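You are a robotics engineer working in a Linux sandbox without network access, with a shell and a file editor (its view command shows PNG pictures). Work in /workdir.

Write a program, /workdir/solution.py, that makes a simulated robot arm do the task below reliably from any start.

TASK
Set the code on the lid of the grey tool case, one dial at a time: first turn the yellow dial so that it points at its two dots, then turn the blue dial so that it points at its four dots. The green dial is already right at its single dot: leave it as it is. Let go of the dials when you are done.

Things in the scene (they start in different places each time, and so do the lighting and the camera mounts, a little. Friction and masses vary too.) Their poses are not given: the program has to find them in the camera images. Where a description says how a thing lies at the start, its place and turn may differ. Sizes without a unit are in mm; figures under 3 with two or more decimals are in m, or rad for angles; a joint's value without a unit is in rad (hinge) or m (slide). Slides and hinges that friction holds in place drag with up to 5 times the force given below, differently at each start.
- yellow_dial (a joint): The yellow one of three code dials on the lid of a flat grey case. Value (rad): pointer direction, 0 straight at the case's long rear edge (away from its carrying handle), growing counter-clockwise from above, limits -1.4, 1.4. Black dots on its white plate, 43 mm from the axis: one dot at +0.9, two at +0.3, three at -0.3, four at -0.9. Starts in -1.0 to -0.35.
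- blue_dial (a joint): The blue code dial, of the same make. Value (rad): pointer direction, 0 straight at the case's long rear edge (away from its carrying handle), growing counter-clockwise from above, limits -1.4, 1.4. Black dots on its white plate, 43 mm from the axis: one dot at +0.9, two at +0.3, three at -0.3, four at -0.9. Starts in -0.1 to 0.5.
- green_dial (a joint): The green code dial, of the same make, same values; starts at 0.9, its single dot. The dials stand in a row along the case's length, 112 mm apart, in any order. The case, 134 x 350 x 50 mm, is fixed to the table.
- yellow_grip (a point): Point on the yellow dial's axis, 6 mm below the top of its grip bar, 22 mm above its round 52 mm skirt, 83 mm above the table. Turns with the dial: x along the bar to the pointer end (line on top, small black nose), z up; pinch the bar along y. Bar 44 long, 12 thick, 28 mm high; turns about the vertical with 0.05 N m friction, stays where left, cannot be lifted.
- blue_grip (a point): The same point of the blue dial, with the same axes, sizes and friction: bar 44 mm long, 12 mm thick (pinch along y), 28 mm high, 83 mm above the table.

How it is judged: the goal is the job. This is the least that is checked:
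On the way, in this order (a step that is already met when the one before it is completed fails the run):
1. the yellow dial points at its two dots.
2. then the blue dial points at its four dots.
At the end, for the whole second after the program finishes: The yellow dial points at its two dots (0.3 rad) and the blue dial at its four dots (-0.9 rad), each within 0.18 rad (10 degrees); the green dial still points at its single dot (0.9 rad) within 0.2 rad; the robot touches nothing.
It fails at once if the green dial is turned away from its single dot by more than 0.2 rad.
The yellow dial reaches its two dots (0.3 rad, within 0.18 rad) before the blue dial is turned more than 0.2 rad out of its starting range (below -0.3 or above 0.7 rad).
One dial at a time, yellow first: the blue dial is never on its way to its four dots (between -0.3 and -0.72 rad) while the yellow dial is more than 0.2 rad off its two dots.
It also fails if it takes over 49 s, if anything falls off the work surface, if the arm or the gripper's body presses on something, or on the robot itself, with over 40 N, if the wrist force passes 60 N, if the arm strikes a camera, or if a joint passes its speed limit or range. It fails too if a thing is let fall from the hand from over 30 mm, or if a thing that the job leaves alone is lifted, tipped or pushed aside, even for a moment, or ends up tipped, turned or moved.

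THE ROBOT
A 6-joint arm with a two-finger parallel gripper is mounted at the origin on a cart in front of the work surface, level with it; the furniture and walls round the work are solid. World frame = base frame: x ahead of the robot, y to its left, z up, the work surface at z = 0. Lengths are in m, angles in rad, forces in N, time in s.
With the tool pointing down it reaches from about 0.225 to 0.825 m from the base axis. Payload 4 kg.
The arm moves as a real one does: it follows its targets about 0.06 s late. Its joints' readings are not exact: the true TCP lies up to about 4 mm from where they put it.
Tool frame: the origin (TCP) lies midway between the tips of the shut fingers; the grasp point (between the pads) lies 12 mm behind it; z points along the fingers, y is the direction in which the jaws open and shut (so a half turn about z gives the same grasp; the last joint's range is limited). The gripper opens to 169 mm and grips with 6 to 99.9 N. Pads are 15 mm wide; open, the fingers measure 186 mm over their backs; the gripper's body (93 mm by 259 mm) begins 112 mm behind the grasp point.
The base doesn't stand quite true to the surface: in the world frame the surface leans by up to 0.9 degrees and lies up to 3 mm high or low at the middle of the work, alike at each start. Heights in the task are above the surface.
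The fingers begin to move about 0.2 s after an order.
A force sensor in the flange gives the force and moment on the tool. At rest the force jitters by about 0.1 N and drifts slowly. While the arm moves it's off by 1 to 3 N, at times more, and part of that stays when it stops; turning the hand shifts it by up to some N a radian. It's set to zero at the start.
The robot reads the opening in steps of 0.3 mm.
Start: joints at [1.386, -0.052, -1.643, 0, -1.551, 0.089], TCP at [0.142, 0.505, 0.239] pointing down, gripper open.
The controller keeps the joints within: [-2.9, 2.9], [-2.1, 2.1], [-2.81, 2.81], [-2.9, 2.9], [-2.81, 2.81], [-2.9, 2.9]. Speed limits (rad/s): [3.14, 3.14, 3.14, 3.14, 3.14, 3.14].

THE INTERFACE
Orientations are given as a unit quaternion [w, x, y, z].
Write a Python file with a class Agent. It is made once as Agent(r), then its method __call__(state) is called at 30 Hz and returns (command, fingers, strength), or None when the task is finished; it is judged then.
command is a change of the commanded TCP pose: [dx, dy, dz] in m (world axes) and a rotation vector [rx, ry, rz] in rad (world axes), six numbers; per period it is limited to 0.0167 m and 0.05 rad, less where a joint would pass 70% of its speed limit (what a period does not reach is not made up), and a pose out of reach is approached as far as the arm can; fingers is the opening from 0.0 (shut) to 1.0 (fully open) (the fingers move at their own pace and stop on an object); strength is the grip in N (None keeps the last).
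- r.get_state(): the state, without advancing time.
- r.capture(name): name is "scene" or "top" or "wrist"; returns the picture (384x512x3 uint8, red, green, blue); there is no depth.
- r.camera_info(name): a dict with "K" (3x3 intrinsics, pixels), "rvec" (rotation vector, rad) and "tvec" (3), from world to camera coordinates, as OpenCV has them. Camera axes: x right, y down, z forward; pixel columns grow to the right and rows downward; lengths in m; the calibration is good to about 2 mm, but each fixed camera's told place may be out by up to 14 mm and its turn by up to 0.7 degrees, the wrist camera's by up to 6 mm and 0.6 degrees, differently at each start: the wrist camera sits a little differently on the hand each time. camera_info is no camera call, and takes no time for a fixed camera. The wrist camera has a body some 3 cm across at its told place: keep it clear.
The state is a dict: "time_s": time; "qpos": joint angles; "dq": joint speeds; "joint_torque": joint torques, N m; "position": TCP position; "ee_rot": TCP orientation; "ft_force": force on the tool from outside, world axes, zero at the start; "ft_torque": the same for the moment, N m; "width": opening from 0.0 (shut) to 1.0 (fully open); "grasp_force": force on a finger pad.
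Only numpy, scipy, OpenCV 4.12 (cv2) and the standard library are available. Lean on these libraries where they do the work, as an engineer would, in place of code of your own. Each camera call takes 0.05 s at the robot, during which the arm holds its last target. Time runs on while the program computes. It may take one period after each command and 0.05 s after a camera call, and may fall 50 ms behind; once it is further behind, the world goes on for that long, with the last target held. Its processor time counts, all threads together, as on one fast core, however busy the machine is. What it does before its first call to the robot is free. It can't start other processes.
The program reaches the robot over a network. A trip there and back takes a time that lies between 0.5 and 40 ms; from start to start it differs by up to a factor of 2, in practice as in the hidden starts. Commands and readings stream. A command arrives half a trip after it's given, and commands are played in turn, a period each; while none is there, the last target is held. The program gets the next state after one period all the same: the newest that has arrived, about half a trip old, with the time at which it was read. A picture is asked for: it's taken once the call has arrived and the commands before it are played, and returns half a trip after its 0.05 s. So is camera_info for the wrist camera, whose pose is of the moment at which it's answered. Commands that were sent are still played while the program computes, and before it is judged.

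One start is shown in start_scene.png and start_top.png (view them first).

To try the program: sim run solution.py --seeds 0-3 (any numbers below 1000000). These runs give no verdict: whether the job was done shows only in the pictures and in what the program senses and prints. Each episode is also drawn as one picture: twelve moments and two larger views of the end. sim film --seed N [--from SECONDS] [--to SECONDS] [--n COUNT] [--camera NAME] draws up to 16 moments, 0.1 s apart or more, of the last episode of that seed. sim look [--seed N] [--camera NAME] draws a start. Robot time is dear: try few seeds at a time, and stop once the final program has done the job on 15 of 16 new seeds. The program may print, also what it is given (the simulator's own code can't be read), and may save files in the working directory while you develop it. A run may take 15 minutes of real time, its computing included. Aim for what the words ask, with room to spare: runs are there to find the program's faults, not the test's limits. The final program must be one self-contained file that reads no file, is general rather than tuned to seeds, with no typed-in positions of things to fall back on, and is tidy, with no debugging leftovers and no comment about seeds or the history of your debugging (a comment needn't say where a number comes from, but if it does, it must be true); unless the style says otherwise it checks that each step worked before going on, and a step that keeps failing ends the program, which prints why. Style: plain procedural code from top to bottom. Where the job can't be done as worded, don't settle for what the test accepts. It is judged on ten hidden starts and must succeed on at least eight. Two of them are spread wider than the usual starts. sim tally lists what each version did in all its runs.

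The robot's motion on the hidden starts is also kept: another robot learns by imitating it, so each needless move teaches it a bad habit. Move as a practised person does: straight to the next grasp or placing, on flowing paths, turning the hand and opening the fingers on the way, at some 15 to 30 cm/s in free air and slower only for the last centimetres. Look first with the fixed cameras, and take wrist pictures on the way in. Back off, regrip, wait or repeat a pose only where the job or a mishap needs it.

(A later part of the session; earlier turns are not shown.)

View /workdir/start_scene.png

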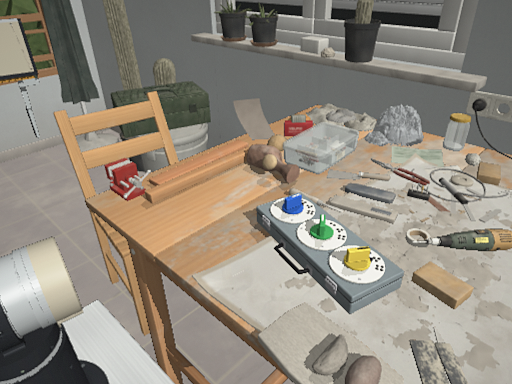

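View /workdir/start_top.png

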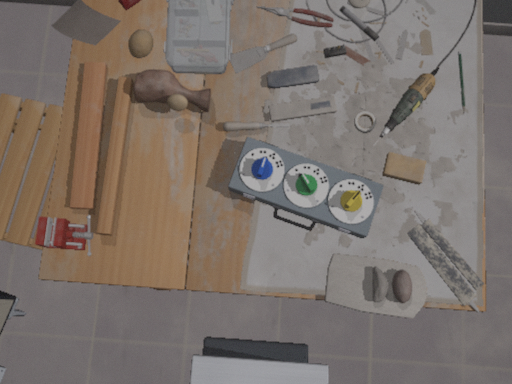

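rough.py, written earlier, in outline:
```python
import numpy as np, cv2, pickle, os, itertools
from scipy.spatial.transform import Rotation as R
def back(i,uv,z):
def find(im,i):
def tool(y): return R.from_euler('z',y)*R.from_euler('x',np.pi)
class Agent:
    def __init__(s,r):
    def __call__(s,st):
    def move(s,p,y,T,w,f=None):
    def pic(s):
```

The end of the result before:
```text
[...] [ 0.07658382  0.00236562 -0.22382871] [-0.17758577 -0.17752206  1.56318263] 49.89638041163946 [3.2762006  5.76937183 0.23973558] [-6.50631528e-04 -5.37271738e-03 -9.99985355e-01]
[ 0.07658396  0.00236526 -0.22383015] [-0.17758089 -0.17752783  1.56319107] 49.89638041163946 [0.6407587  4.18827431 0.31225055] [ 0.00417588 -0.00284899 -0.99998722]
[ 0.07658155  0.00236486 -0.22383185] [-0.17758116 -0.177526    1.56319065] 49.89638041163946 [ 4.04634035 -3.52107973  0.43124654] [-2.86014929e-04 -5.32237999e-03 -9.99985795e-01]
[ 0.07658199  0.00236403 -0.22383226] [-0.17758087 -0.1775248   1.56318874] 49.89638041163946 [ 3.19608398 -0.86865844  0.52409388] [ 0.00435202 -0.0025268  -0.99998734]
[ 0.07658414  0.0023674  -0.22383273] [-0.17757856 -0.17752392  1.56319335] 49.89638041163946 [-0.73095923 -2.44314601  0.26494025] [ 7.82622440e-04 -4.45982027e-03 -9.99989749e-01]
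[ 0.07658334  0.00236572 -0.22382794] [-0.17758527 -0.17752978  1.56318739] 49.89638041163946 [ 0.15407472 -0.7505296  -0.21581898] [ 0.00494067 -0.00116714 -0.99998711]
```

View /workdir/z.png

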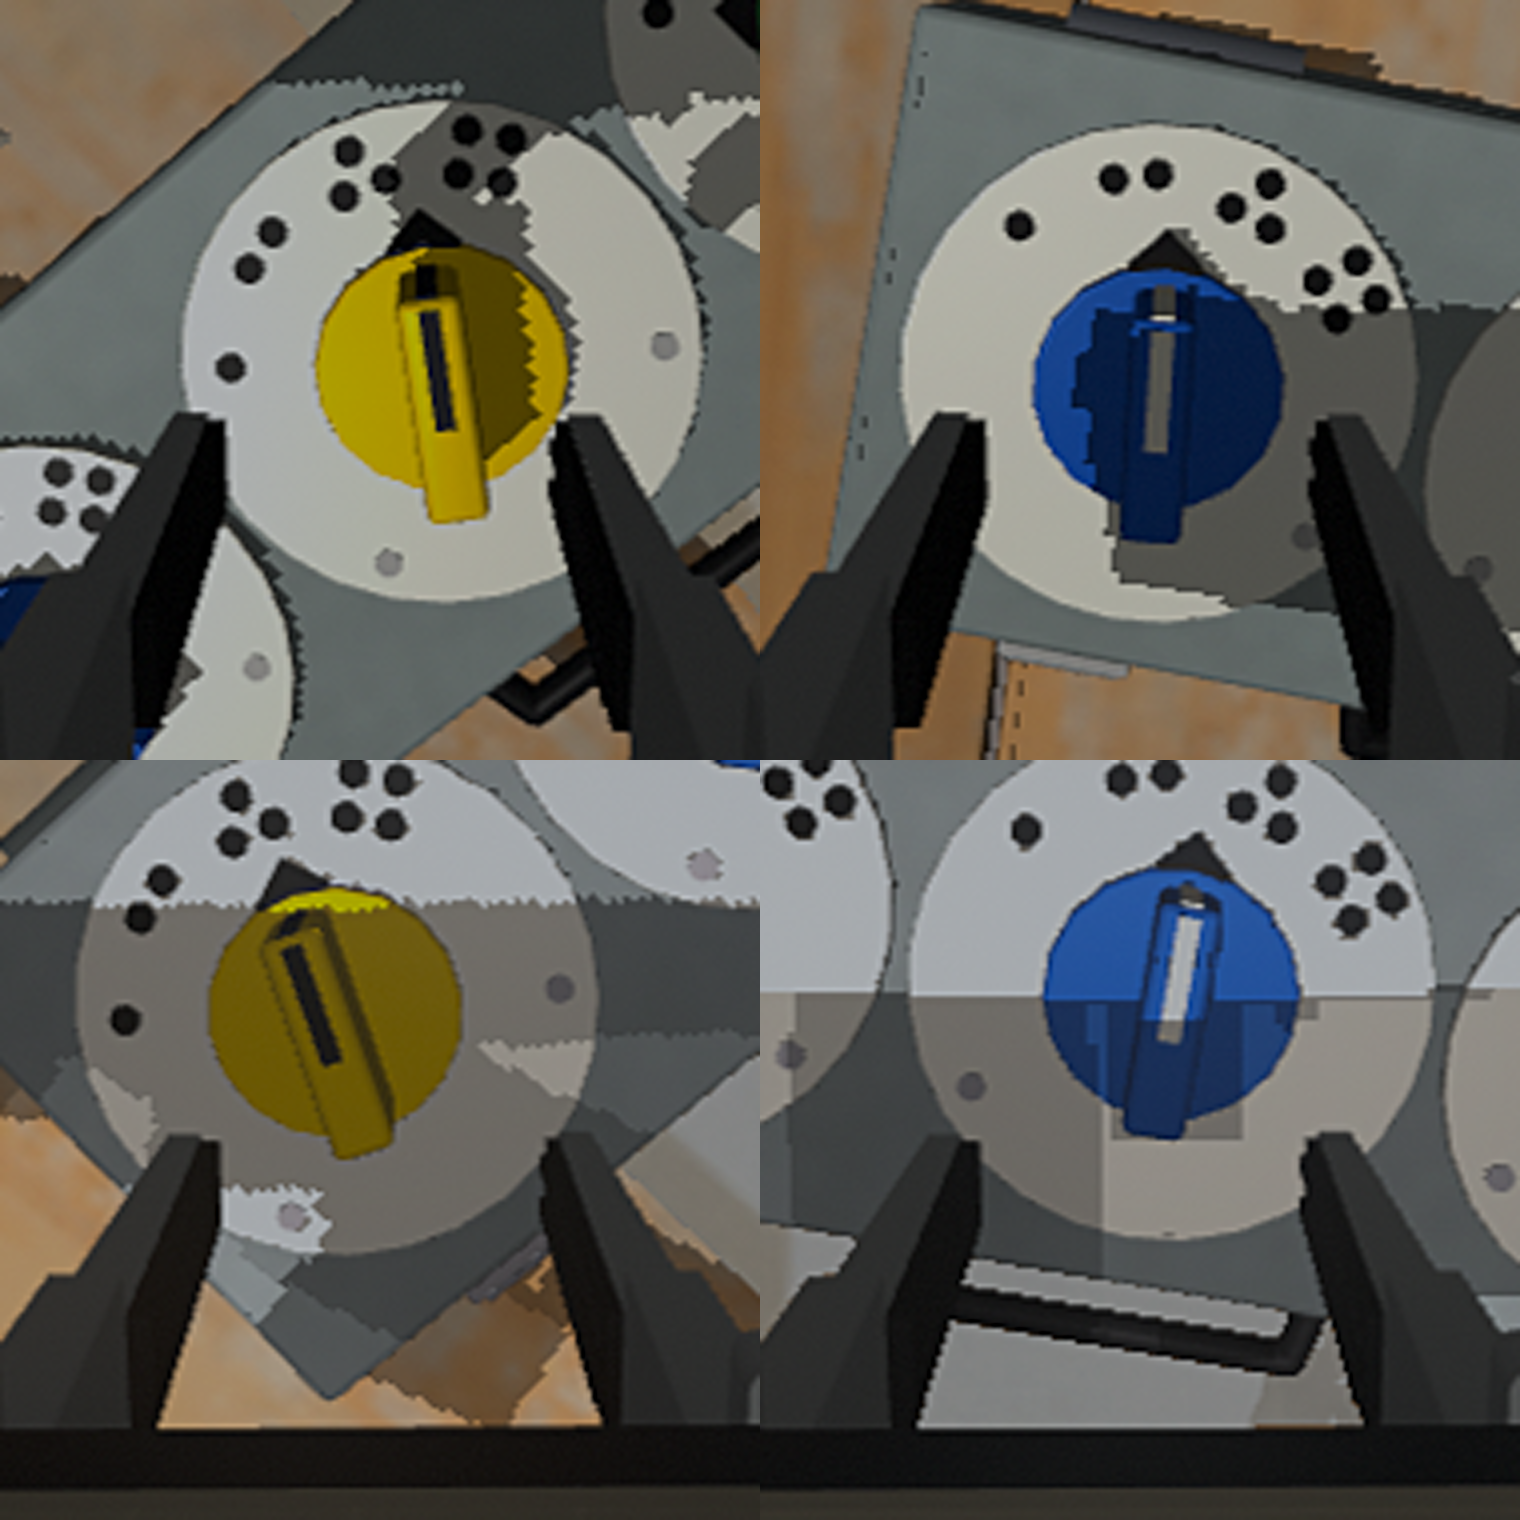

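```bash
cd /workdir; cat > v6.py <<'E'
import pickle,cv2,numpy as np,glob
from rough import *
from scipy.optimize import least_squares
from scipy.spatial import cKDTree
D=[pickle.load(open(f,'rb')) for f in sorted(glob.glob('d/r*.pkl'))]
def blobs(im):
    g=im.max(2);c=cv2.morphologyEx(g,cv2.MORPH_CLOSE,cv2.getStructuringElement(cv2.MORPH_ELLIPSE,(15,15)))
    m=(g<0.48*c).astype(np.uint8);m=cv2.morphologyEx(m,cv2.MORPH_OPEN,np.ones((3,3),np.uint8))
    k,l,s,ce=cv2.connectedComponentsWithStats(m)
    ok=(s[:,4]>14)&(s[:,4]<110)&(abs(s[:,2]-s[:,3])<=2)&(s[:,4]>.6*s[:,2]*s[:,3])
    return ce[ok]
a=4.6
G={.9:[(0,0)],.3:[(0,a),(0,-a)],-.3:[(-4,a),(-4,-a),(4,0)],-.9:[(a,a),(a,-a),(-a,a),(-a,-a)]}
im,i,st=D[1][2][5]
P=np.array([back(i,b,.052)[:2] for b in blobs(im)])
import json
M=np.array([R.from_euler('z',t).apply([43+x,y,0]) for t,l in G.items() for x,y in l])/1e3
T=[t for t,l in G.items() for _ in l]
M3=np.vstack([M+[0,k*.112,0] for k in(-1,0,1)])
res=[]
for d in D:
  o=find(d[0],d[1]);s=sorted(o.values(),key=lambda p:p[1]);e=s[2]-s[0];yaw=np.arctan2(e[1],e[0])-np.pi/2
  for im,i,st in d[2]:
    B=blobs(im);P=np.array([back(i,b,.052) for b in B]);W=R.from_euler('z',yaw).apply(M3)+np.r_[s[1][:2],.052]
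    tr=cKDTree(P);c=(P[:,None]-W[None]).reshape(-1,3);c=c[np.linalg.norm(c,axis=1)<.04]
    sh=c[np.argmax((tr.query(W[None]+c[:,None])[0]<.003).sum(1))]
    x=np.r_[s[1][:2]+sh[:2],.052,yaw]
    pr=lambda x:cv2.projectPoints(R.from_euler('z',x[3]).apply(M3)+x[:3],i['rvec'],i['tvec'],i['K'],None)[0][:,0]
    for it in range(3):
        dd,j=cKDTree(B).query(pr(x));ok=dd<4
        x=least_squares(lambda x:(pr(x)[ok]-B[j[ok]]).ravel(),x).x
    print(np.round(x,4),ok.sum(),len(B),np.sqrt((dd[ok]**2).mean()).round(2))
    for k in np.where(ok)[0]:
        q=R.from_euler('z',-x[3]).apply(back(i,B[j[k]],x[2])-x[:3])-[0,(k//10-1)*.112,0]
        res.append((k%10,*(R.from_euler('z',-T[k%10]).apply(q)[:2]*1e3-[43,0])))
res=np.array(res)
for k in range(10): print(k,(res[:,0]==k).sum(),np.median(res[res[:,0]==k,1:],0).round(2))
E
python3 v6.py
cat > v7.py <<'E'
import pickle,cv2,numpy as np,glob
D=[pickle.load(open(f,'rb')) for f in sorted(glob.glob('d/p*.pkl'))]
o=[]
for k in (0,2,3,7):
    im=D[k]['wrist'];im=(255*(im/255)**.6).astype(np.uint8)
    o.append(np.hstack([cv2.resize(im[200:280,a:a+80],None,fx=6,fy=6,interpolation=cv2.INTER_NEAREST) for a in(55,380)]))
cv2.imwrite('z.png',np.vstack([np.hstack(o[:2]),np.hstack(o[2:])])[...,::-1])
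E
python3 v7.py
```

View /workdir/z.png

```text
[ 0.5436  0.0529  0.0519 -0.0592] 28 34 0.58
[ 0.5436  0.053   0.052  -0.0597] 29 39 0.63
[ 0.5435  0.053   0.0521 -0.0598] 28 31 0.75
[ 0.5441  0.05    0.0539 -0.0603] 24 31 0.35
[ 0.544   0.05    0.0537 -0.0603] 21 25 0.41
[ 0.5439  0.05    0.0536 -0.0606] 21 29 0.4
[ 0.5644 -0.0664  0.0493 -0.1657] 21 24 0.38
[ 0.5642 -0.0666  0.0497 -0.1656] 20 24 0.4
[ 0.5642 -0.0667  0.0497 -0.1652] 20 24 0.46
[ 0.5633 -0.0661  0.0505 -0.1661] 30 46 0.51
[ 0.5633 -0.0662  0.0504 -0.1664] 30 31 0.55
[ 0.5632 -0.0662  0.0504 -0.1663] 30 33 0.63
[ 0.5186  0.1128  0.0501 -0.1074] 30 41 0.55
[ 0.5183  0.1127  0.0504 -0.1071] 29 42 0.59
[ 0.5183  0.1127  0.0504 -0.1067] 28 40 0.65
[ 0.5211  0.1157  0.0498 -0.1071] 28 35 0.47
[ 0.5209  0.1157  0.0498 -0.1078] 26 31 0.56
[ 0.5208  0.1157  0.05   -0.1071] 24 32 0.7
[ 0.5387 -0.0835  0.0582  0.1539] 20 28 0.36
[ 0.5387 -0.0836  0.058   0.1529] 19 25 0.37
[ 0.5386 -0.0835  0.0579  0.1517] 19 21 0.46
[ 0.5396 -0.0828  0.0571  0.1533] 24 31 0.42
[ 0.5395 -0.083   0.0572  0.153 ] 22 28 0.51
[ 0.5395 -0.0829  0.0576  0.1532] 21 24 0.6
0 58 [0.4  0.41]
1 59 [0.19 4.84]
2 60 [ 0.13 -4.21]
3 60 [-3.93  4.51]
4 59 [-3.89 -4.5 ]
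5 59 [4.07 0.05]
6 59 [4.63 4.28]
7 59 [ 4.69 -4.7 ]
8 60 [-4.31  4.28]
9 59 [-4.32 -4.71]
```

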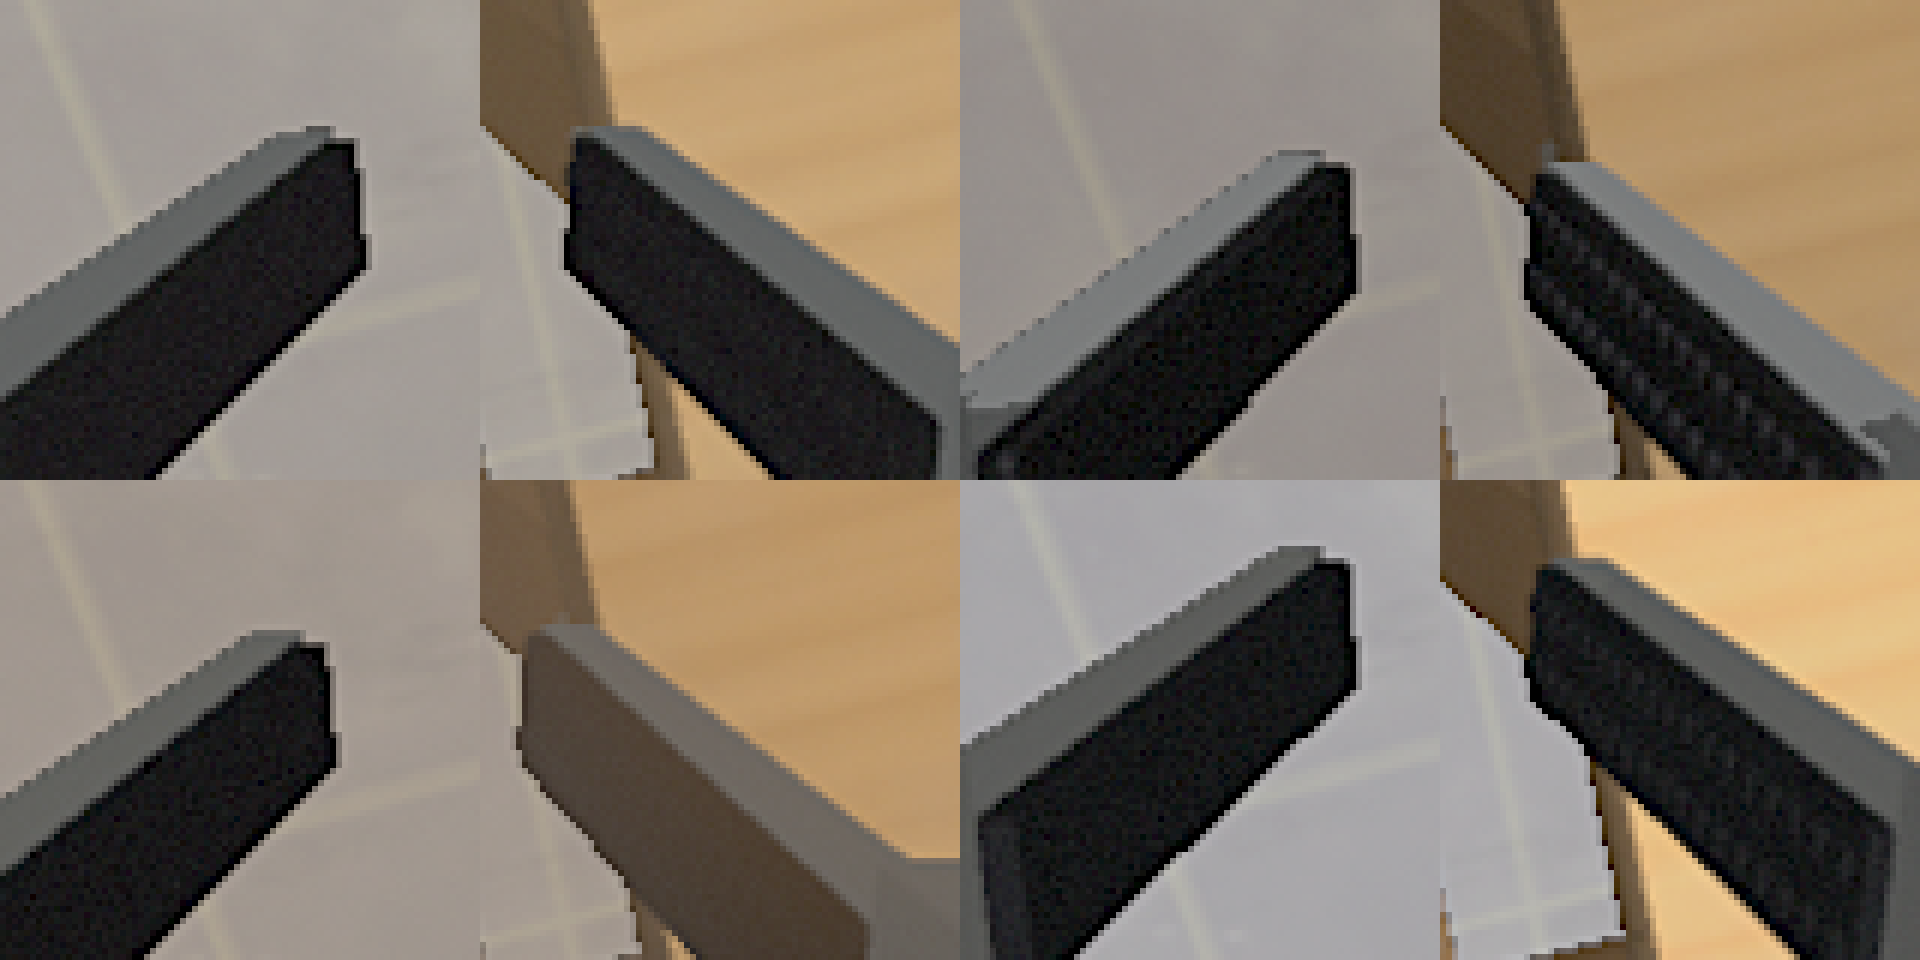

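```bash
cd /workdir; cat > solution.py <<'E'
"""Set the code on the tool case: yellow dial to two dots, then blue dial to four.

The top camera finds the dials roughly. The fingertips in a wrist picture show
how the wrist camera sits on the hand. Above each dial a wrist picture gives the
case's pose (from the dots) and the pointer's direction. The hand pinches the
bar, turns it while yielding to side forces, lets go and checks the result.
"""
import itertools

import cv2
import numpy as np
from scipy.optimize import least_squares
from scipy.spatial import cKDTree
from scipy.spatial.transform import Rotation

# The job: dial values in rad, in the order in which they are set.
GOALS = {"yellow": 0.3, "blue": -0.9}
TOLERANCE = 0.07
ATTEMPTS = 3

# The case. Its frame lies on the middle dial's plate: x to the rear edge, z up.
HUES = {"yellow": (20, 38), "green": (48, 88), "blue": (98, 124)}
PITCH = 0.112
PLATE_Z, SKIRT_Z, BAR_TOP_Z = 0.052, 0.061, 0.089
SKIRT_RADIUS = 0.026
BAR_THICKNESS = 0.012
DOT_GROUPS = {  # dial value: (radial, tangential) places of its dots in mm
    0.9: [(43, 0)],
    0.3: [(43, 4.5), (43, -4.5)],
    -0.3: [(39, 4.5), (39, -4.5), (47, 0)],
    -0.9: [(38.5, 4.5), (38.5, -4.5), (47.5, 4.5), (47.5, -4.5)],
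}
DOTS = np.array([
    Rotation.from_euler("z", value).apply([r / 1000, t / 1000, 0]) + [0, slot * PITCH, 0]
    for slot in (-1, 0, 1) for value, group in DOT_GROUPS.items() for r, t in group])

# The hand and its motion. Heights are of the TCP, above the dials' plates.
DT = 1 / 30
MAX_OPENING, OPENING = 0.169, 0.042
PAD_WIDTH = 0.015
GRASP_HEIGHT, CLEAR_HEIGHT, FIRST_LOOK_HEIGHT = 0.019, 0.065, 0.085
SOFT_GRIP, FIRM_GRIP = 10.0, 35.0
TRAVEL_SPEED, TURN_SPEED = 0.28, 1.1
FORCE_DEADBAND, FORCE_LIMIT = 2.0, 35.0
YIELD_GAIN = 0.0006  # m/s per N


class Failure(Exception):
    """A step did not work; the message says why."""


def wrap(angle):
    return (angle + np.pi) % (2 * np.pi) - np.pi


def about_z(angle):
    return Rotation.from_euler("z", angle)


def pointing_down(yaw):
    return about_z(yaw) * Rotation.from_euler("x", np.pi)


def hand_rotation(state):
    return Rotation.from_quat(state["ee_rot"], scalar_first=True)


def hand_yaw(state):
    x_axis = hand_rotation(state).apply([1, 0, 0])
    return np.arctan2(x_axis[1], x_axis[0])


# ---------------------------------------------------------------- cameras
# A camera is (K, rotation, centre); the rotation takes camera axes to outer axes.

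def told_camera(r, name):
    info = r.camera_info(name)
    rotation = Rotation.from_rotvec(np.ravel(info["rvec"])).inv()
    return np.array(info["K"]), rotation, -rotation.apply(np.ravel(info["tvec"]))


def project(camera, points):
    K, rotation, centre = camera
    pixels = rotation.inv().apply(np.reshape(points, (-1, 3)) - centre) @ K.T
    return pixels[:, :2] / pixels[:, 2:]


def onto_plane(camera, pixels, z):
    K, rotation, centre = camera
    rays = rotation.apply(np.c_[pixels, np.ones(len(pixels))] @ np.linalg.inv(K).T)
    return centre + rays * (z - centre[2]) / rays[:, 2:]


def sample(image, camera, points):
    """The values of a one-channel image where the given points appear."""
    pixels = project(camera, points).astype(np.float32).reshape(-1, points.shape[-2], 2)
    values = cv2.remap(image.astype(np.float32), pixels, None, cv2.INTER_LINEAR)
    return values.reshape(points.shape[:-1])


def gradient(image):
    return np.dstack([cv2.Sobel(image, cv2.CV_32F, 1, 0), cv2.Sobel(image, cv2.CV_32F, 0, 1)])


def calibrate_wrist_camera(r):
    """The wrist camera in the tool frame, shifted so that the pads appear where they are."""
    image = r.capture("wrist")
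    K, rotation, centre = told_camera(r, "wrist")
    state = r.get_state()
    to_tool = hand_rotation(state).inv()
    told = K, to_tool * rotation, to_tool.apply(centre - state["position"])

    edges = gradient(np.log(image.mean(axis=2, dtype=np.float32) + 20))
    edges /= np.linalg.norm(edges, axis=2, keepdims=True) + 0.5
    half, search = 26, 20
    tips = np.array([[0, side * state["width"] * MAX_OPENING / 2, 0] for side in (-1, 1)])
    outline = np.array([[1, 0, 0], [-1, 0, 0], [-1, 0, -6], [1, 0, -6]]) * PAD_WIDTH / 2
    seen = []
    for tip, pixel in zip(tips, project(told, tips)):
        u, v = np.round(pixel).astype(int)
        pad = np.full((2 * half + 1, 2 * half + 1), 255, np.uint8)
        corners = project(told, tip + outline) - [u - half, v - half]
        cv2.fillConvexPoly(pad, np.round(corners * 16).astype(np.int32), 0, cv2.LINE_8, 4)
        reach = half + search
        window = edges[v - reach:v + reach + 1, u - reach:u + reach + 1]
        score = cv2.matchTemplate(window, gradient(pad), cv2.TM_CCORR)
        seen.append(pixel + cv2.minMaxLoc(score)[3] - search)
    fit = least_squares(lambda c: (project((K, told[1], c), tips) - seen).ravel(), told[2])
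    if np.abs(fit.fun).max() > 3 or np.linalg.norm(fit.x - told[2]) > 0.015:
        print("The pads were not seen clearly: using the wrist camera's told place.")
        return told
    return K, told[1], fit.x


# ---------------------------------------------------------------- the case
# A case pose is (x, y, z, yaw); a dial's slot is -1, 0 or 1 along the case's y axis.

def on_case(case, points):
    return about_z(case[3]).apply(points) + case[:3]


def dial_axis(case, slot):
    return on_case(case, [0, slot * PITCH, 0])


def find_case(image, camera):
    """The rough case pose and each dial's slot, from three coloured blobs in a row."""
    hsv = cv2.cvtColor(image, cv2.COLOR_RGB2HSV)
    blobs = []
    for colour, (low, high) in HUES.items():
        mask = cv2.inRange(hsv, (low, 95, 25), (high, 255, 255))
        mask = cv2.morphologyEx(mask, cv2.MORPH_CLOSE, np.ones((3, 3), np.uint8))
        mask = cv2.morphologyEx(mask, cv2.MORPH_OPEN, np.ones((3, 3), np.uint8))
        _, _, stats, pixels = cv2.connectedComponentsWithStats(mask)
        points = onto_plane(camera, pixels[1:], SKIRT_Z)
        radius = SKIRT_RADIUS * camera[0][0, 0] / np.linalg.norm(points - camera[2], axis=1)
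        size = stats[1:, cv2.CC_STAT_AREA] / (np.pi * radius ** 2)
        blobs.append([(colour, p) for p in points[(size > 0.4) & (size < 1.8)]])

    def row_error(row):
        a, b, c = (point for _, point in row)
        return np.linalg.norm((a + c) / 2 - b) + abs(np.linalg.norm(c - a) - 2 * PITCH)

    rows = [row for trio in itertools.product(*blobs) for row in itertools.permutations(trio)]
    options = []
    for row in (row for row in rows if row_error(row) < 0.025):
        points = np.array([point for _, point in row])
        along = points[2] - points[0]
        case = np.r_[points.mean(axis=0)[:2], PLATE_Z, np.arctan2(-along[0], along[1])]
        # The dots darken the rear side of the plates, which tells rear from front.
        rear = sample(hsv[..., 2], camera, on_case(case, DOTS)).mean()
        front = sample(hsv[..., 2], camera, on_case(case, -DOTS)).mean()
        options.append((rear / front, case, {c: k - 1 for k, (c, _) in enumerate(row)}))
    if not options:
        raise Failure("the top camera shows no row of three dials")
    return min(options, key=lambda option: option[0])[1:]


def refine_case(image, camera, case):
    """The case pose fitted to the black dots in a wrist picture."""
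    bright = image.max(axis=2)
    disc = cv2.getStructuringElement(cv2.MORPH_ELLIPSE, (15, 15))
    dark = (bright < 0.48 * cv2.morphologyEx(bright, cv2.MORPH_CLOSE, disc)).astype(np.uint8)
    dark = cv2.morphologyEx(dark, cv2.MORPH_OPEN, np.ones((3, 3), np.uint8))
    _, _, stats, pixels = cv2.connectedComponentsWithStats(dark)
    w, h, area = stats[:, 2:].T
    pixels = pixels[(area > 14) & (area < 120) & (abs(w - h) <= 2) & (area > 0.6 * w * h)]

    # Each pairing of a blob with a dot proposes a shift; the one that explains most wins.
    points, dots = onto_plane(camera, pixels, case[2]), on_case(case, DOTS)
    shifts = (points[:, None] - dots).reshape(-1, 3)
    shifts = shifts[np.linalg.norm(shifts, axis=1) < 0.05]
    if len(shifts) == 0:
        raise Failure("the wrist camera shows no dots")
    gaps = cKDTree(points).query(dots + shifts[:, None])[0]
    case = case + np.r_[shifts[np.argmin(np.minimum(gaps, 0.004).sum(axis=1))], 0]

    for gate in (4.5, 4.5, 2.5):
        gaps, nearest = cKDTree(pixels).query(project(camera, on_case(case, DOTS)))
        found = gaps < gate
        if found.sum() < 8:
            raise Failure("the wrist camera shows too few of the dots")
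        case = least_squares(
            lambda c: (project(camera, on_case(c, DOTS[found])) - pixels[nearest[found]]).ravel(),
            case, loss="soft_l1", f_scale=0.7, method="trf", xtol=1e-5).x
    return case


def read_dial(image, camera, case, slot):
    """A dial's value, from the colourless line on top of its coloured bar."""
    chroma = image.max(axis=2) - image.min(axis=2)
    top = dial_axis(case, slot) + [0, 0, BAR_TOP_Z - PLATE_Z]
    values = np.arange(-1.5, 1.5, 0.01)
    yaws = (case[3] + values)[:, None, None]
    across = np.linspace(-0.006, 0.006, 25)[:, None]
    along = np.linspace(0.0, 0.018, 13)
    points = top + np.stack(np.broadcast_arrays(
        along * np.cos(yaws) - across * np.sin(yaws),
        along * np.sin(yaws) + across * np.cos(yaws), 0.0), axis=-1)
    profile = np.log(sample(chroma, camera, points) + 15).mean(axis=2)
    # Contrast of a 4 mm line with both its sides, up to 2 mm off the expected axis.
    line = cv2.blur(profile, (7, 1))
    side = cv2.blur(profile, (3, 1))
    contrast = np.minimum(side[:, 2:11], side[:, 14:23]) - line[:, 8:17]
    score = cv2.GaussianBlur(contrast.max(axis=1)[:, None], (1, 0), 0.1, sigmaY=4).ravel()
    if score.max() < 0.05:
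        raise Failure("a dial's pointer line cannot be seen")
    return values[np.argmax(score)]


def look(r, mount, case, slot):
    """Take a wrist picture; return the case pose and the value of one dial."""
    for attempt in range(ATTEMPTS):
        image = r.capture("wrist")
        state = r.get_state()
        hand = hand_rotation(state)
        camera = mount[0], hand * mount[1], hand.apply(mount[2]) + state["position"]
        try:
            case = refine_case(image, camera, case)
            return case, read_dial(image, camera, case, slot)
        except Failure:
            if attempt == ATTEMPTS - 1:
                raise


# ---------------------------------------------------------------- motion
# These are generators: each yield is one control period.

def ease(t, duration, ramp=0.5):
    """Progress from 0 to 1 at a steady speed, with smooth ramps at both ends."""
    ramp = min(ramp, duration / 2)

    def ramped(s):
        s = max(s, 0.0)
        return s - ramp / 2 if s > ramp else (s - ramp / np.pi * np.sin(np.pi * s / ramp)) / 2

    t = min(t, duration)
    return (ramped(t) - ramped(t - duration + ramp)) / (duration - ramp)


def move(r, legs, yaw, turning, guard=False):
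    """Play overlapping legs (shift, start, duration) while turning the open hand to yaw."""
    state = r.get_state()
    turn = (pointing_down(yaw) * hand_rotation(state).inv()).as_rotvec()
    legs = [(np.r_[shift, 0, 0, 0], start, duration) for shift, start, duration in legs]
    legs.append((np.r_[0, 0, 0, turn], *turning))
    done = np.zeros(6)
    for k in range(int(np.ceil(max(start + duration for _, start, duration in legs) / DT))):
        now = sum(leg * ease((k + 1) * DT - start, duration) for leg, start, duration in legs)
        yield now - done, OPENING / MAX_OPENING, SOFT_GRIP
        done = now
        if guard and r.get_state()["ft_force"][2] - state["ft_force"][2] > 12:
            return False
    return True


def travel(r, target, yaw):
    """Go to a point above a dial, first rising clear of the bars if the hand is low."""
    shift = target - r.get_state()["position"]
    distance = np.linalg.norm(shift[:2])
    duration = distance / TRAVEL_SPEED + 0.5
    if shift[2] > 0:
        legs = [(shift * [0, 0, 1], 0, 0.6), (shift * [1, 1, 0], 0.3, duration)]
        yield from move(r, legs, yaw, (0.3, duration))
    else:
        turn = abs(wrap(yaw - hand_yaw(r.get_state())))
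        duration = max(duration, turn / TURN_SPEED + 0.5)
        legs = [(shift * [1, 1, 0], 0, duration), (shift * [0, 0, 1], 0.3 * duration, 0.7 * duration)]
        yield from move(r, legs, yaw, (0, duration))


def descend(r, target, yaw):
    """Line up with the bar on the way down; False if the fingers land on something."""
    state = r.get_state()
    shift = target - state["position"]
    lining_up = 0.4 + max(np.linalg.norm(shift[:2]) / 0.15, abs(wrap(yaw - hand_yaw(state))) / 0.8)
    legs = [(shift * [1, 1, 0], 0, lining_up), (shift * [0, 0, 1], max(lining_up - 0.55, 0), 0.9)]
    return (yield from move(r, legs, yaw, (0, lining_up), guard=True))


def rise(r, height):
    state = r.get_state()
    legs = [(np.array([0, 0, height - state["position"][2]]), 0, 0.7)]
    yield from move(r, legs, hand_yaw(state), (0, 0.7))


def give_way(state, free_force):
    """One period's shift that relieves the side force of the dial's fixed axis."""
    force = (state["ft_force"] - free_force) * [1, 1, 0]
    size = np.linalg.norm(force)
    return force * max(0, 1 - FORCE_DEADBAND / max(size, 1e-9)) * YIELD_GAIN * DT


def pinch(r):
    """Shut the fingers softly; return whether they hold the bar, and the free-air force."""
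    forces = []
    for k in range(60):
        state = r.get_state()
        if k < 7:
            forces.append(state["ft_force"])
        free_force = np.mean(forces[-3:], axis=0)
        opening = state["width"] * MAX_OPENING
        if opening < BAR_THICKNESS - 0.004:
            break
        if opening < BAR_THICKNESS + 0.002 and state["grasp_force"] > SOFT_GRIP / 2:
            return True, free_force
        yield np.r_[give_way(state, free_force), 0, 0, 0], 0.0, SOFT_GRIP
    return False, free_force


def twist(r, yaw, free_force):
    """Turn the held bar to yaw; stop early if the side force grows too large."""
    angle = wrap(yaw - hand_yaw(r.get_state()))
    duration = abs(angle) / TURN_SPEED + 0.5
    for t in np.arange(0, duration, DT):
        state = r.get_state()
        if np.linalg.norm(state["ft_force"] - free_force) > FORCE_LIMIT:
            return
        step = angle * (ease(t + DT, duration) - ease(t, duration))
        yield np.r_[give_way(state, free_force), 0, 0, step], 0.0, FIRM_GRIP


def release(r):
    for _ in range(45):
        if r.get_state()["width"] * MAX_OPENING > OPENING - 0.008:
            return
        yield np.zeros(6), OPENING / MAX_OPENING, None
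    raise Failure("the fingers do not open")


# ---------------------------------------------------------------- the job

def set_dial(r, mount, case, slot, colour):
    """From above a dial: look, pinch, turn, let go and check. Return the case pose."""
    goal = GOALS[colour]
    case, value = look(r, mount, case, slot)
    lowered = False
    for _ in range(ATTEMPTS):
        grasp = dial_axis(case, slot) + [0, 0, GRASP_HEIGHT]
        lowered = yield from descend(r, grasp, case[3] + value)
        if lowered:
            held, free_force = yield from pinch(r)
            if held:
                yield from twist(r, case[3] + goal, free_force)
            else:
                print(f"The fingers did not get hold of the {colour} bar.")
            yield from release(r)
        else:
            print(f"The fingers met something above the {colour} dial.")
            yield from rise(r, case[2] + CLEAR_HEIGHT)
        case, value = look(r, mount, case, slot)
        print(f"The {colour} dial reads {value:.2f} rad (goal {goal}).")
        if abs(value - goal) < TOLERANCE:
            return case
    raise Failure(f"the {colour} dial is not at its goal after {ATTEMPTS} attempts")


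def set_code(r):
    case = None
    try:
        image, camera = r.capture("top"), told_camera(r, "top")
        case, slots = find_case(image, camera)
        values = {colour: read_dial(image, camera, case, slots[colour]) for colour in GOALS}
        mount = calibrate_wrist_camera(r)
        for colour, height in zip(GOALS, (FIRST_LOOK_HEIGHT, CLEAR_HEIGHT)):
            above = dial_axis(case, slots[colour]) + [0, 0, height]
            yield from travel(r, above, case[3] + values[colour])
            case = yield from set_dial(r, mount, case, slots[colour], colour)
        print("The code is set.")
    except Failure as failure:
        print(f"Stopped: {failure}.")
    if case is not None and r.get_state()["position"][2] < case[2] + CLEAR_HEIGHT - 0.01:
        yield from rise(r, case[2] + CLEAR_HEIGHT)


class Agent:
    def __init__(self, r):
        self.steps = set_code(r)

    def __call__(self, state):
        return next(self.steps, None)
E
cat > off.py <<'E'
import pickle,glob,time,numpy as np,cv2
import solution as S
class Rb:
    def __init__(s,d):s.d=d
    def capture(s,n):return s.d[n]
    def camera_info(s,n):return s.d[n+'_i']
    def get_state(s):return s.d['st']
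P=[pickle.load(open(f,'rb')) for f in sorted(glob.glob('d/p*.pkl'))]
Rr=[pickle.load(open(f,'rb')) for f in sorted(glob.glob('d/r*.pkl'))]
np.set_printoptions(precision=4,suppress=True)
o=[]
for k,d in enumerate(P):
    r=Rb(d);t=time.time();cam=S.told_camera(r,'top');case,sl=S.find_case(d['top'],cam)
    v={c:round(S.read_dial(d['top'],cam,case,sl[c]),2) for c in sl};t1=time.time()
    m=S.calibrate_wrist_camera(r);print(k,case,v,(m[2]-[.0766,.0024,-.2238])*1e3,round(t1-t,3),round(time.time()-t1,3))
    im=cv2.resize((255*(d['wrist']/255)**.6).astype(np.uint8),None,fx=4,fy=4,interpolation=cv2.INTER_NEAREST)
    for s in(-1,1):
        q=S.project(m,np.array([[1,0,0],[-1,0,0],[-1,0,-6],[1,0,-6]])*.0075+[0,s*.0845,0])
        cv2.polylines(im,[np.round(q*4+1.5).astype(np.int32)],True,(255,0,0),1)
    o.append(np.hstack([im[800:1100,240:540],im[800:1100,1520:1820]]))
    if 2<=k<=5:
        for im,i,st in Rr[k-2][2]:
            h=S.hand_rotation(st);c=m[0],h*m[1],h.apply(m[2])+st['position'];t=time.time()
            cs=S.refine_case(im,c,case);vs={}
            for n in sl:
                try: vs[n]=round(float(S.read_dial(im,c,cs,sl[n])),2)
                except S.Failure: pass
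            print('   ',cs,vs,round(time.time()-t,3))
cv2.imwrite('z.png',np.vstack([np.hstack(o[i:i+2]) for i in(0,2,4,6)])[...,::-1])
E
python3 off.py
```

View /workdir/z.png

```text
0 [ 0.5391 -0.0955  0.052   0.1571] {'yellow': np.float64(-0.57), 'green': np.float64(0.9), 'blue': np.float64(0.31)} [-1.3428 -0.3917  5.6831] 0.315 0.196
1 [ 0.5058 -0.0365  0.052   0.0537] {'blue': np.float64(0.08), 'yellow': np.float64(-0.66), 'green': np.float64(0.9)} [ 2.1512 -1.5899  4.7988] 0.062 0.021
2 [ 0.558   0.054   0.052  -0.0557] {'green': np.float64(0.88), 'yellow': np.float64(-0.54), 'blue': np.float64(0.17)} [ 3.0062 -1.891   2.4127] 0.059 0.021
    [ 0.5471  0.0522  0.0494 -0.059 ] {'green': 0.9, 'yellow': -0.55, 'blue': 0.16} 0.081
    [ 0.547   0.0522  0.0495 -0.0596] {'green': 0.89, 'yellow': -0.56} 0.087
    [ 0.547   0.0523  0.0495 -0.0596] {'green': 0.89, 'yellow': -0.55} 0.093
    [ 0.5469  0.0522  0.0514 -0.0603] {'green': 0.92, 'yellow': -0.55, 'blue': 0.13} 0.086
    [ 0.5468  0.0522  0.0513 -0.0603] {'yellow': -0.54, 'blue': 0.14} 0.084
    [ 0.5467  0.0523  0.0512 -0.0606] {'yellow': -0.54, 'blue': 0.14} 0.078
3 [ 0.5148 -0.0235  0.052   0.1345] {'green': np.float64(0.88), 'blue': np.float64(0.05), 'yellow': np.float64(-0.87)} [1.2509 3.5825 3.7347] 0.051 0.019
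Traceback (most recent call last):
  File "/workdir/off.py", line 24, in <module>
    cs=S.refine_case(im,c,case);vs={}
  File "/workdir/solution.py", line 202, in refine_case
    raise Failure("the wrist camera shows too few of the dots")
solution.Failure: the wrist camera shows too few of the dots
```

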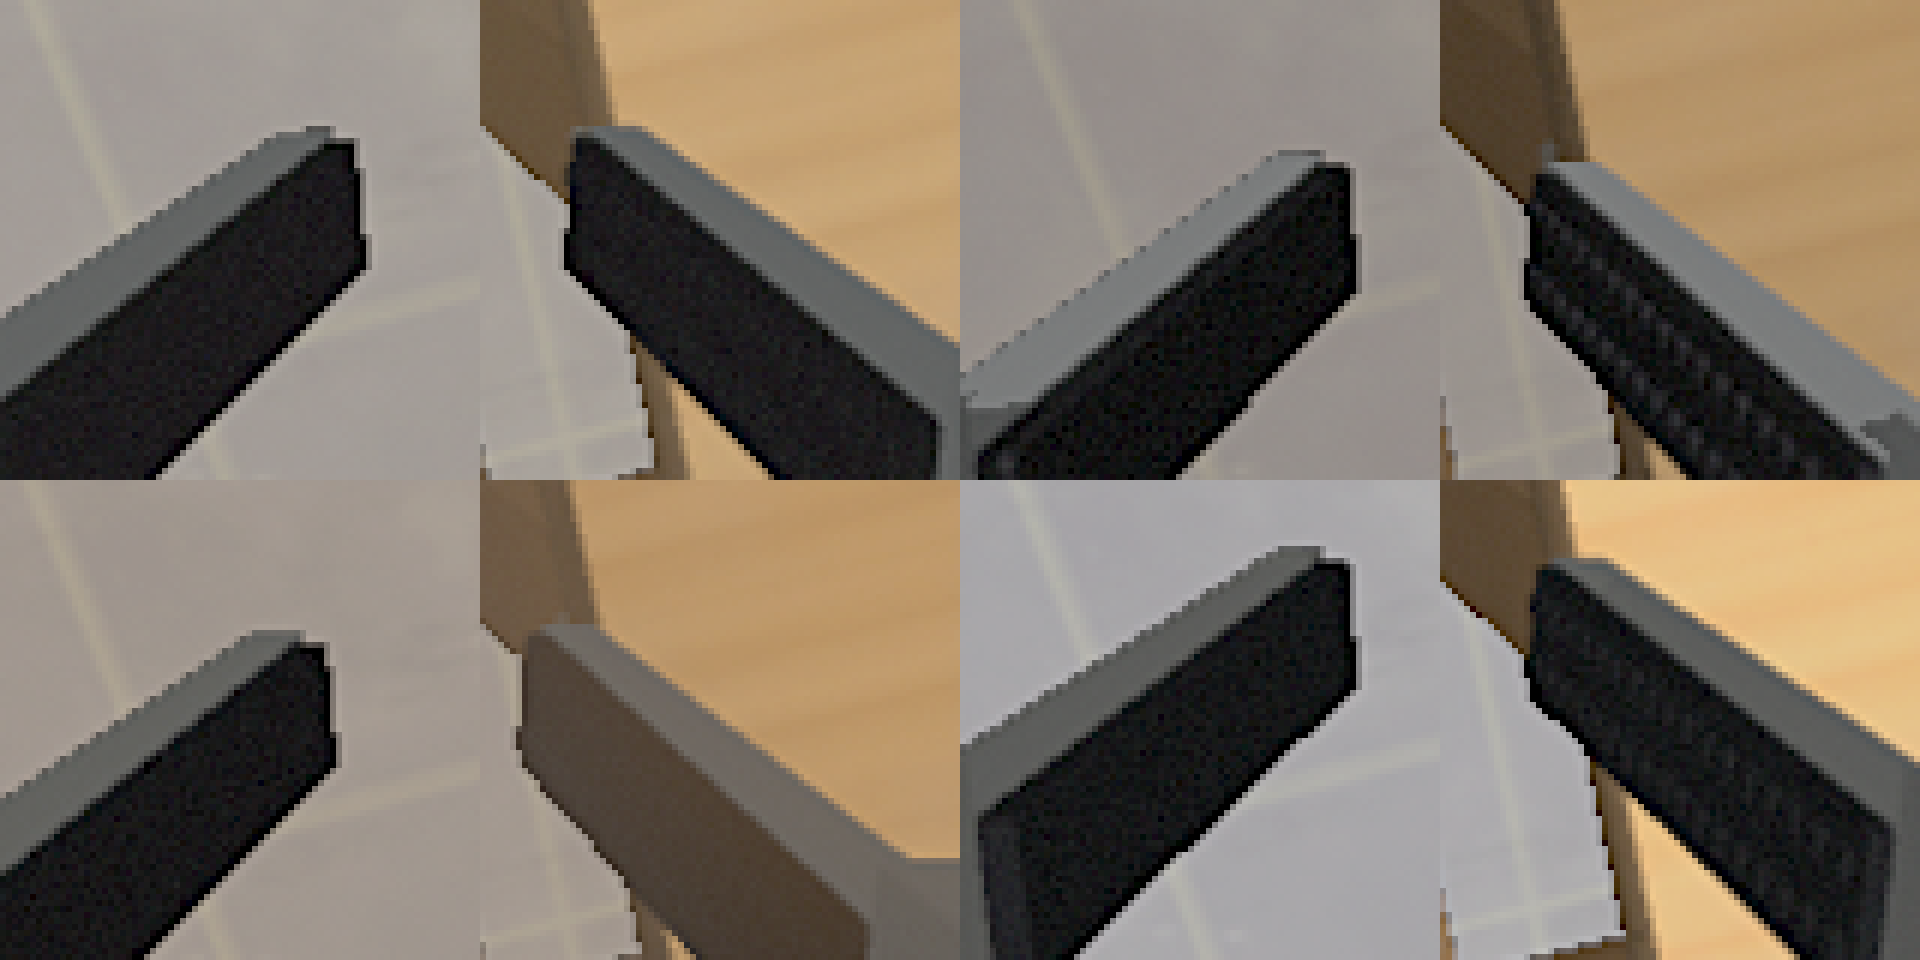

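```bash
cd /workdir; python3 - <<'E'
s=open('off.py').read()
s=s.replace("if 2<=k<=5:","for rr in [x for x in Rr if np.allclose(x[1]['tvec'],d['top_i']['tvec'])]:").replace("Rr[k-2][2]","rr[2]")
open('off.py','w').write(s)
E
python3 off.py
```

View /workdir/z.png

```text
0 [ 0.5391 -0.0955  0.052   0.1571] {'yellow': np.float64(-0.57), 'green': np.float64(0.9), 'blue': np.float64(0.31)} [-1.3428 -0.3917  5.6831] 0.08 0.086
    [ 0.5378 -0.0826  0.0526  0.1539] {'yellow': -0.58, 'green': -1.16} 0.089
    [ 0.5377 -0.0827  0.0524  0.1529] {'yellow': -0.58} 0.083
    [ 0.5377 -0.0826  0.0523  0.1518] {'yellow': -0.57} 0.084
    [ 0.5383 -0.0829  0.0515  0.1534] {'yellow': -1.11, 'green': 0.9, 'blue': 0.32} 0.086
    [ 0.5382 -0.0831  0.0516  0.1526] {'green': 0.9, 'blue': 0.32} 0.086
    [ 0.5382 -0.0831  0.0518  0.1529] {'green': 0.9, 'blue': 0.32} 0.085
1 [ 0.5058 -0.0365  0.052   0.0537] {'blue': np.float64(0.08), 'yellow': np.float64(-0.66), 'green': np.float64(0.9)} [ 2.1512 -1.5899  4.7988] 0.07 0.026
2 [ 0.558   0.054   0.052  -0.0557] {'green': np.float64(0.88), 'yellow': np.float64(-0.54), 'blue': np.float64(0.17)} [ 3.0062 -1.891   2.4127] 0.063 0.02
    [ 0.5471  0.0522  0.0494 -0.059 ] {'green': 0.9, 'yellow': -0.55, 'blue': 0.16} 0.071
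    [ 0.547   0.0522  0.0495 -0.0596] {'green': 0.89, 'yellow': -0.56} 0.067
    [ 0.547   0.0523  0.0495 -0.0596] {'green': 0.89, 'yellow': -0.55} 0.063
    [ 0.5469  0.0522  0.0514 -0.0603] {'green': 0.92, 'yellow': -0.55, 'blue': 0.13} 0.077
    [ 0.5468  0.0522  0.0513 -0.0603] {'yellow': -0.54, 'blue': 0.14} 0.064
    [ 0.5467  0.0523  0.0512 -0.0606] {'yellow': -0.54, 'blue': 0.14} 0.07
3 [ 0.5148 -0.0235  0.052   0.1345] {'green': np.float64(0.88), 'blue': np.float64(0.05), 'yellow': np.float64(-0.87)} [1.2509 3.5825 3.7347] 0.057 0.02
4 [ 0.5466 -0.062   0.052  -0.1851] {'green': np.float64(0.9), 'blue': np.float64(0.01), 'yellow': np.float64(-0.38)} [-2.7556 -0.3326 -1.5522] 0.07 0.026
    [ 0.5629 -0.064   0.0509 -0.1657] {'blue': 0.01, 'yellow': -0.39} 0.092
    [ 0.5627 -0.0642  0.0513 -0.1656] {'blue': 0.01, 'yellow': -0.39} 0.088
    [ 0.5627 -0.0643  0.0513 -0.1652] {'blue': 0.01, 'yellow': -0.4} 0.093
    [ 0.5606 -0.0658  0.0519 -0.1662] {'green': 0.91, 'blue': 0.02, 'yellow': -0.4} 0.091
    [ 0.5605 -0.0659  0.0518 -0.1665] {'green': 0.91, 'blue': 0.01, 'yellow': -0.39} 0.088
    [ 0.5605 -0.066   0.0518 -0.1664] {'green': 0.91, 'blue': 0.01, 'yellow': -0.39} 0.088
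5 [ 0.5467  0.0881  0.052  -0.0259] {'green': np.float64(0.91), 'yellow': np.float64(-0.87), 'blue': np.float64(0.41)} [-1.001  -2.2009  7.4283] 0.069 0.027
6 [ 0.5804  0.1139  0.052  -0.357 ] {'yellow': np.float64(-0.61), 'green': np.float64(0.89), 'blue': np.float64(0.5)} [-0.5044  0.8315  4.1842] 0.069 0.026
7 [ 0.5128  0.115   0.052  -0.1102] {'blue': np.float64(0.31), 'yellow': np.float64(-0.7), 'green': np.float64(0.9)} [-6.2499 -1.8874  0.2838] 0.069 0.026
    [ 0.5157  0.1186  0.0498 -0.1072] {'blue': 0.31, 'yellow': -0.67, 'green': 0.29} 0.091
    [ 0.5154  0.1185  0.05   -0.107 ] {'blue': 0.31, 'yellow': -0.69, 'green': 0.26} 0.088
    [ 0.5153  0.1185  0.05   -0.1064] {'blue': 0.31, 'yellow': -0.67} 0.089
    [ 0.5147  0.117   0.0494 -0.1071] {'blue': 0.31, 'yellow': -0.68} 0.088
    [ 0.5145  0.117   0.0495 -0.1078] {'blue': 0.31, 'yellow': -0.68} 0.085
    [ 0.5144  0.117   0.0499 -0.107 ] {'blue': 0.31, 'yellow': -0.67} 0.085
```

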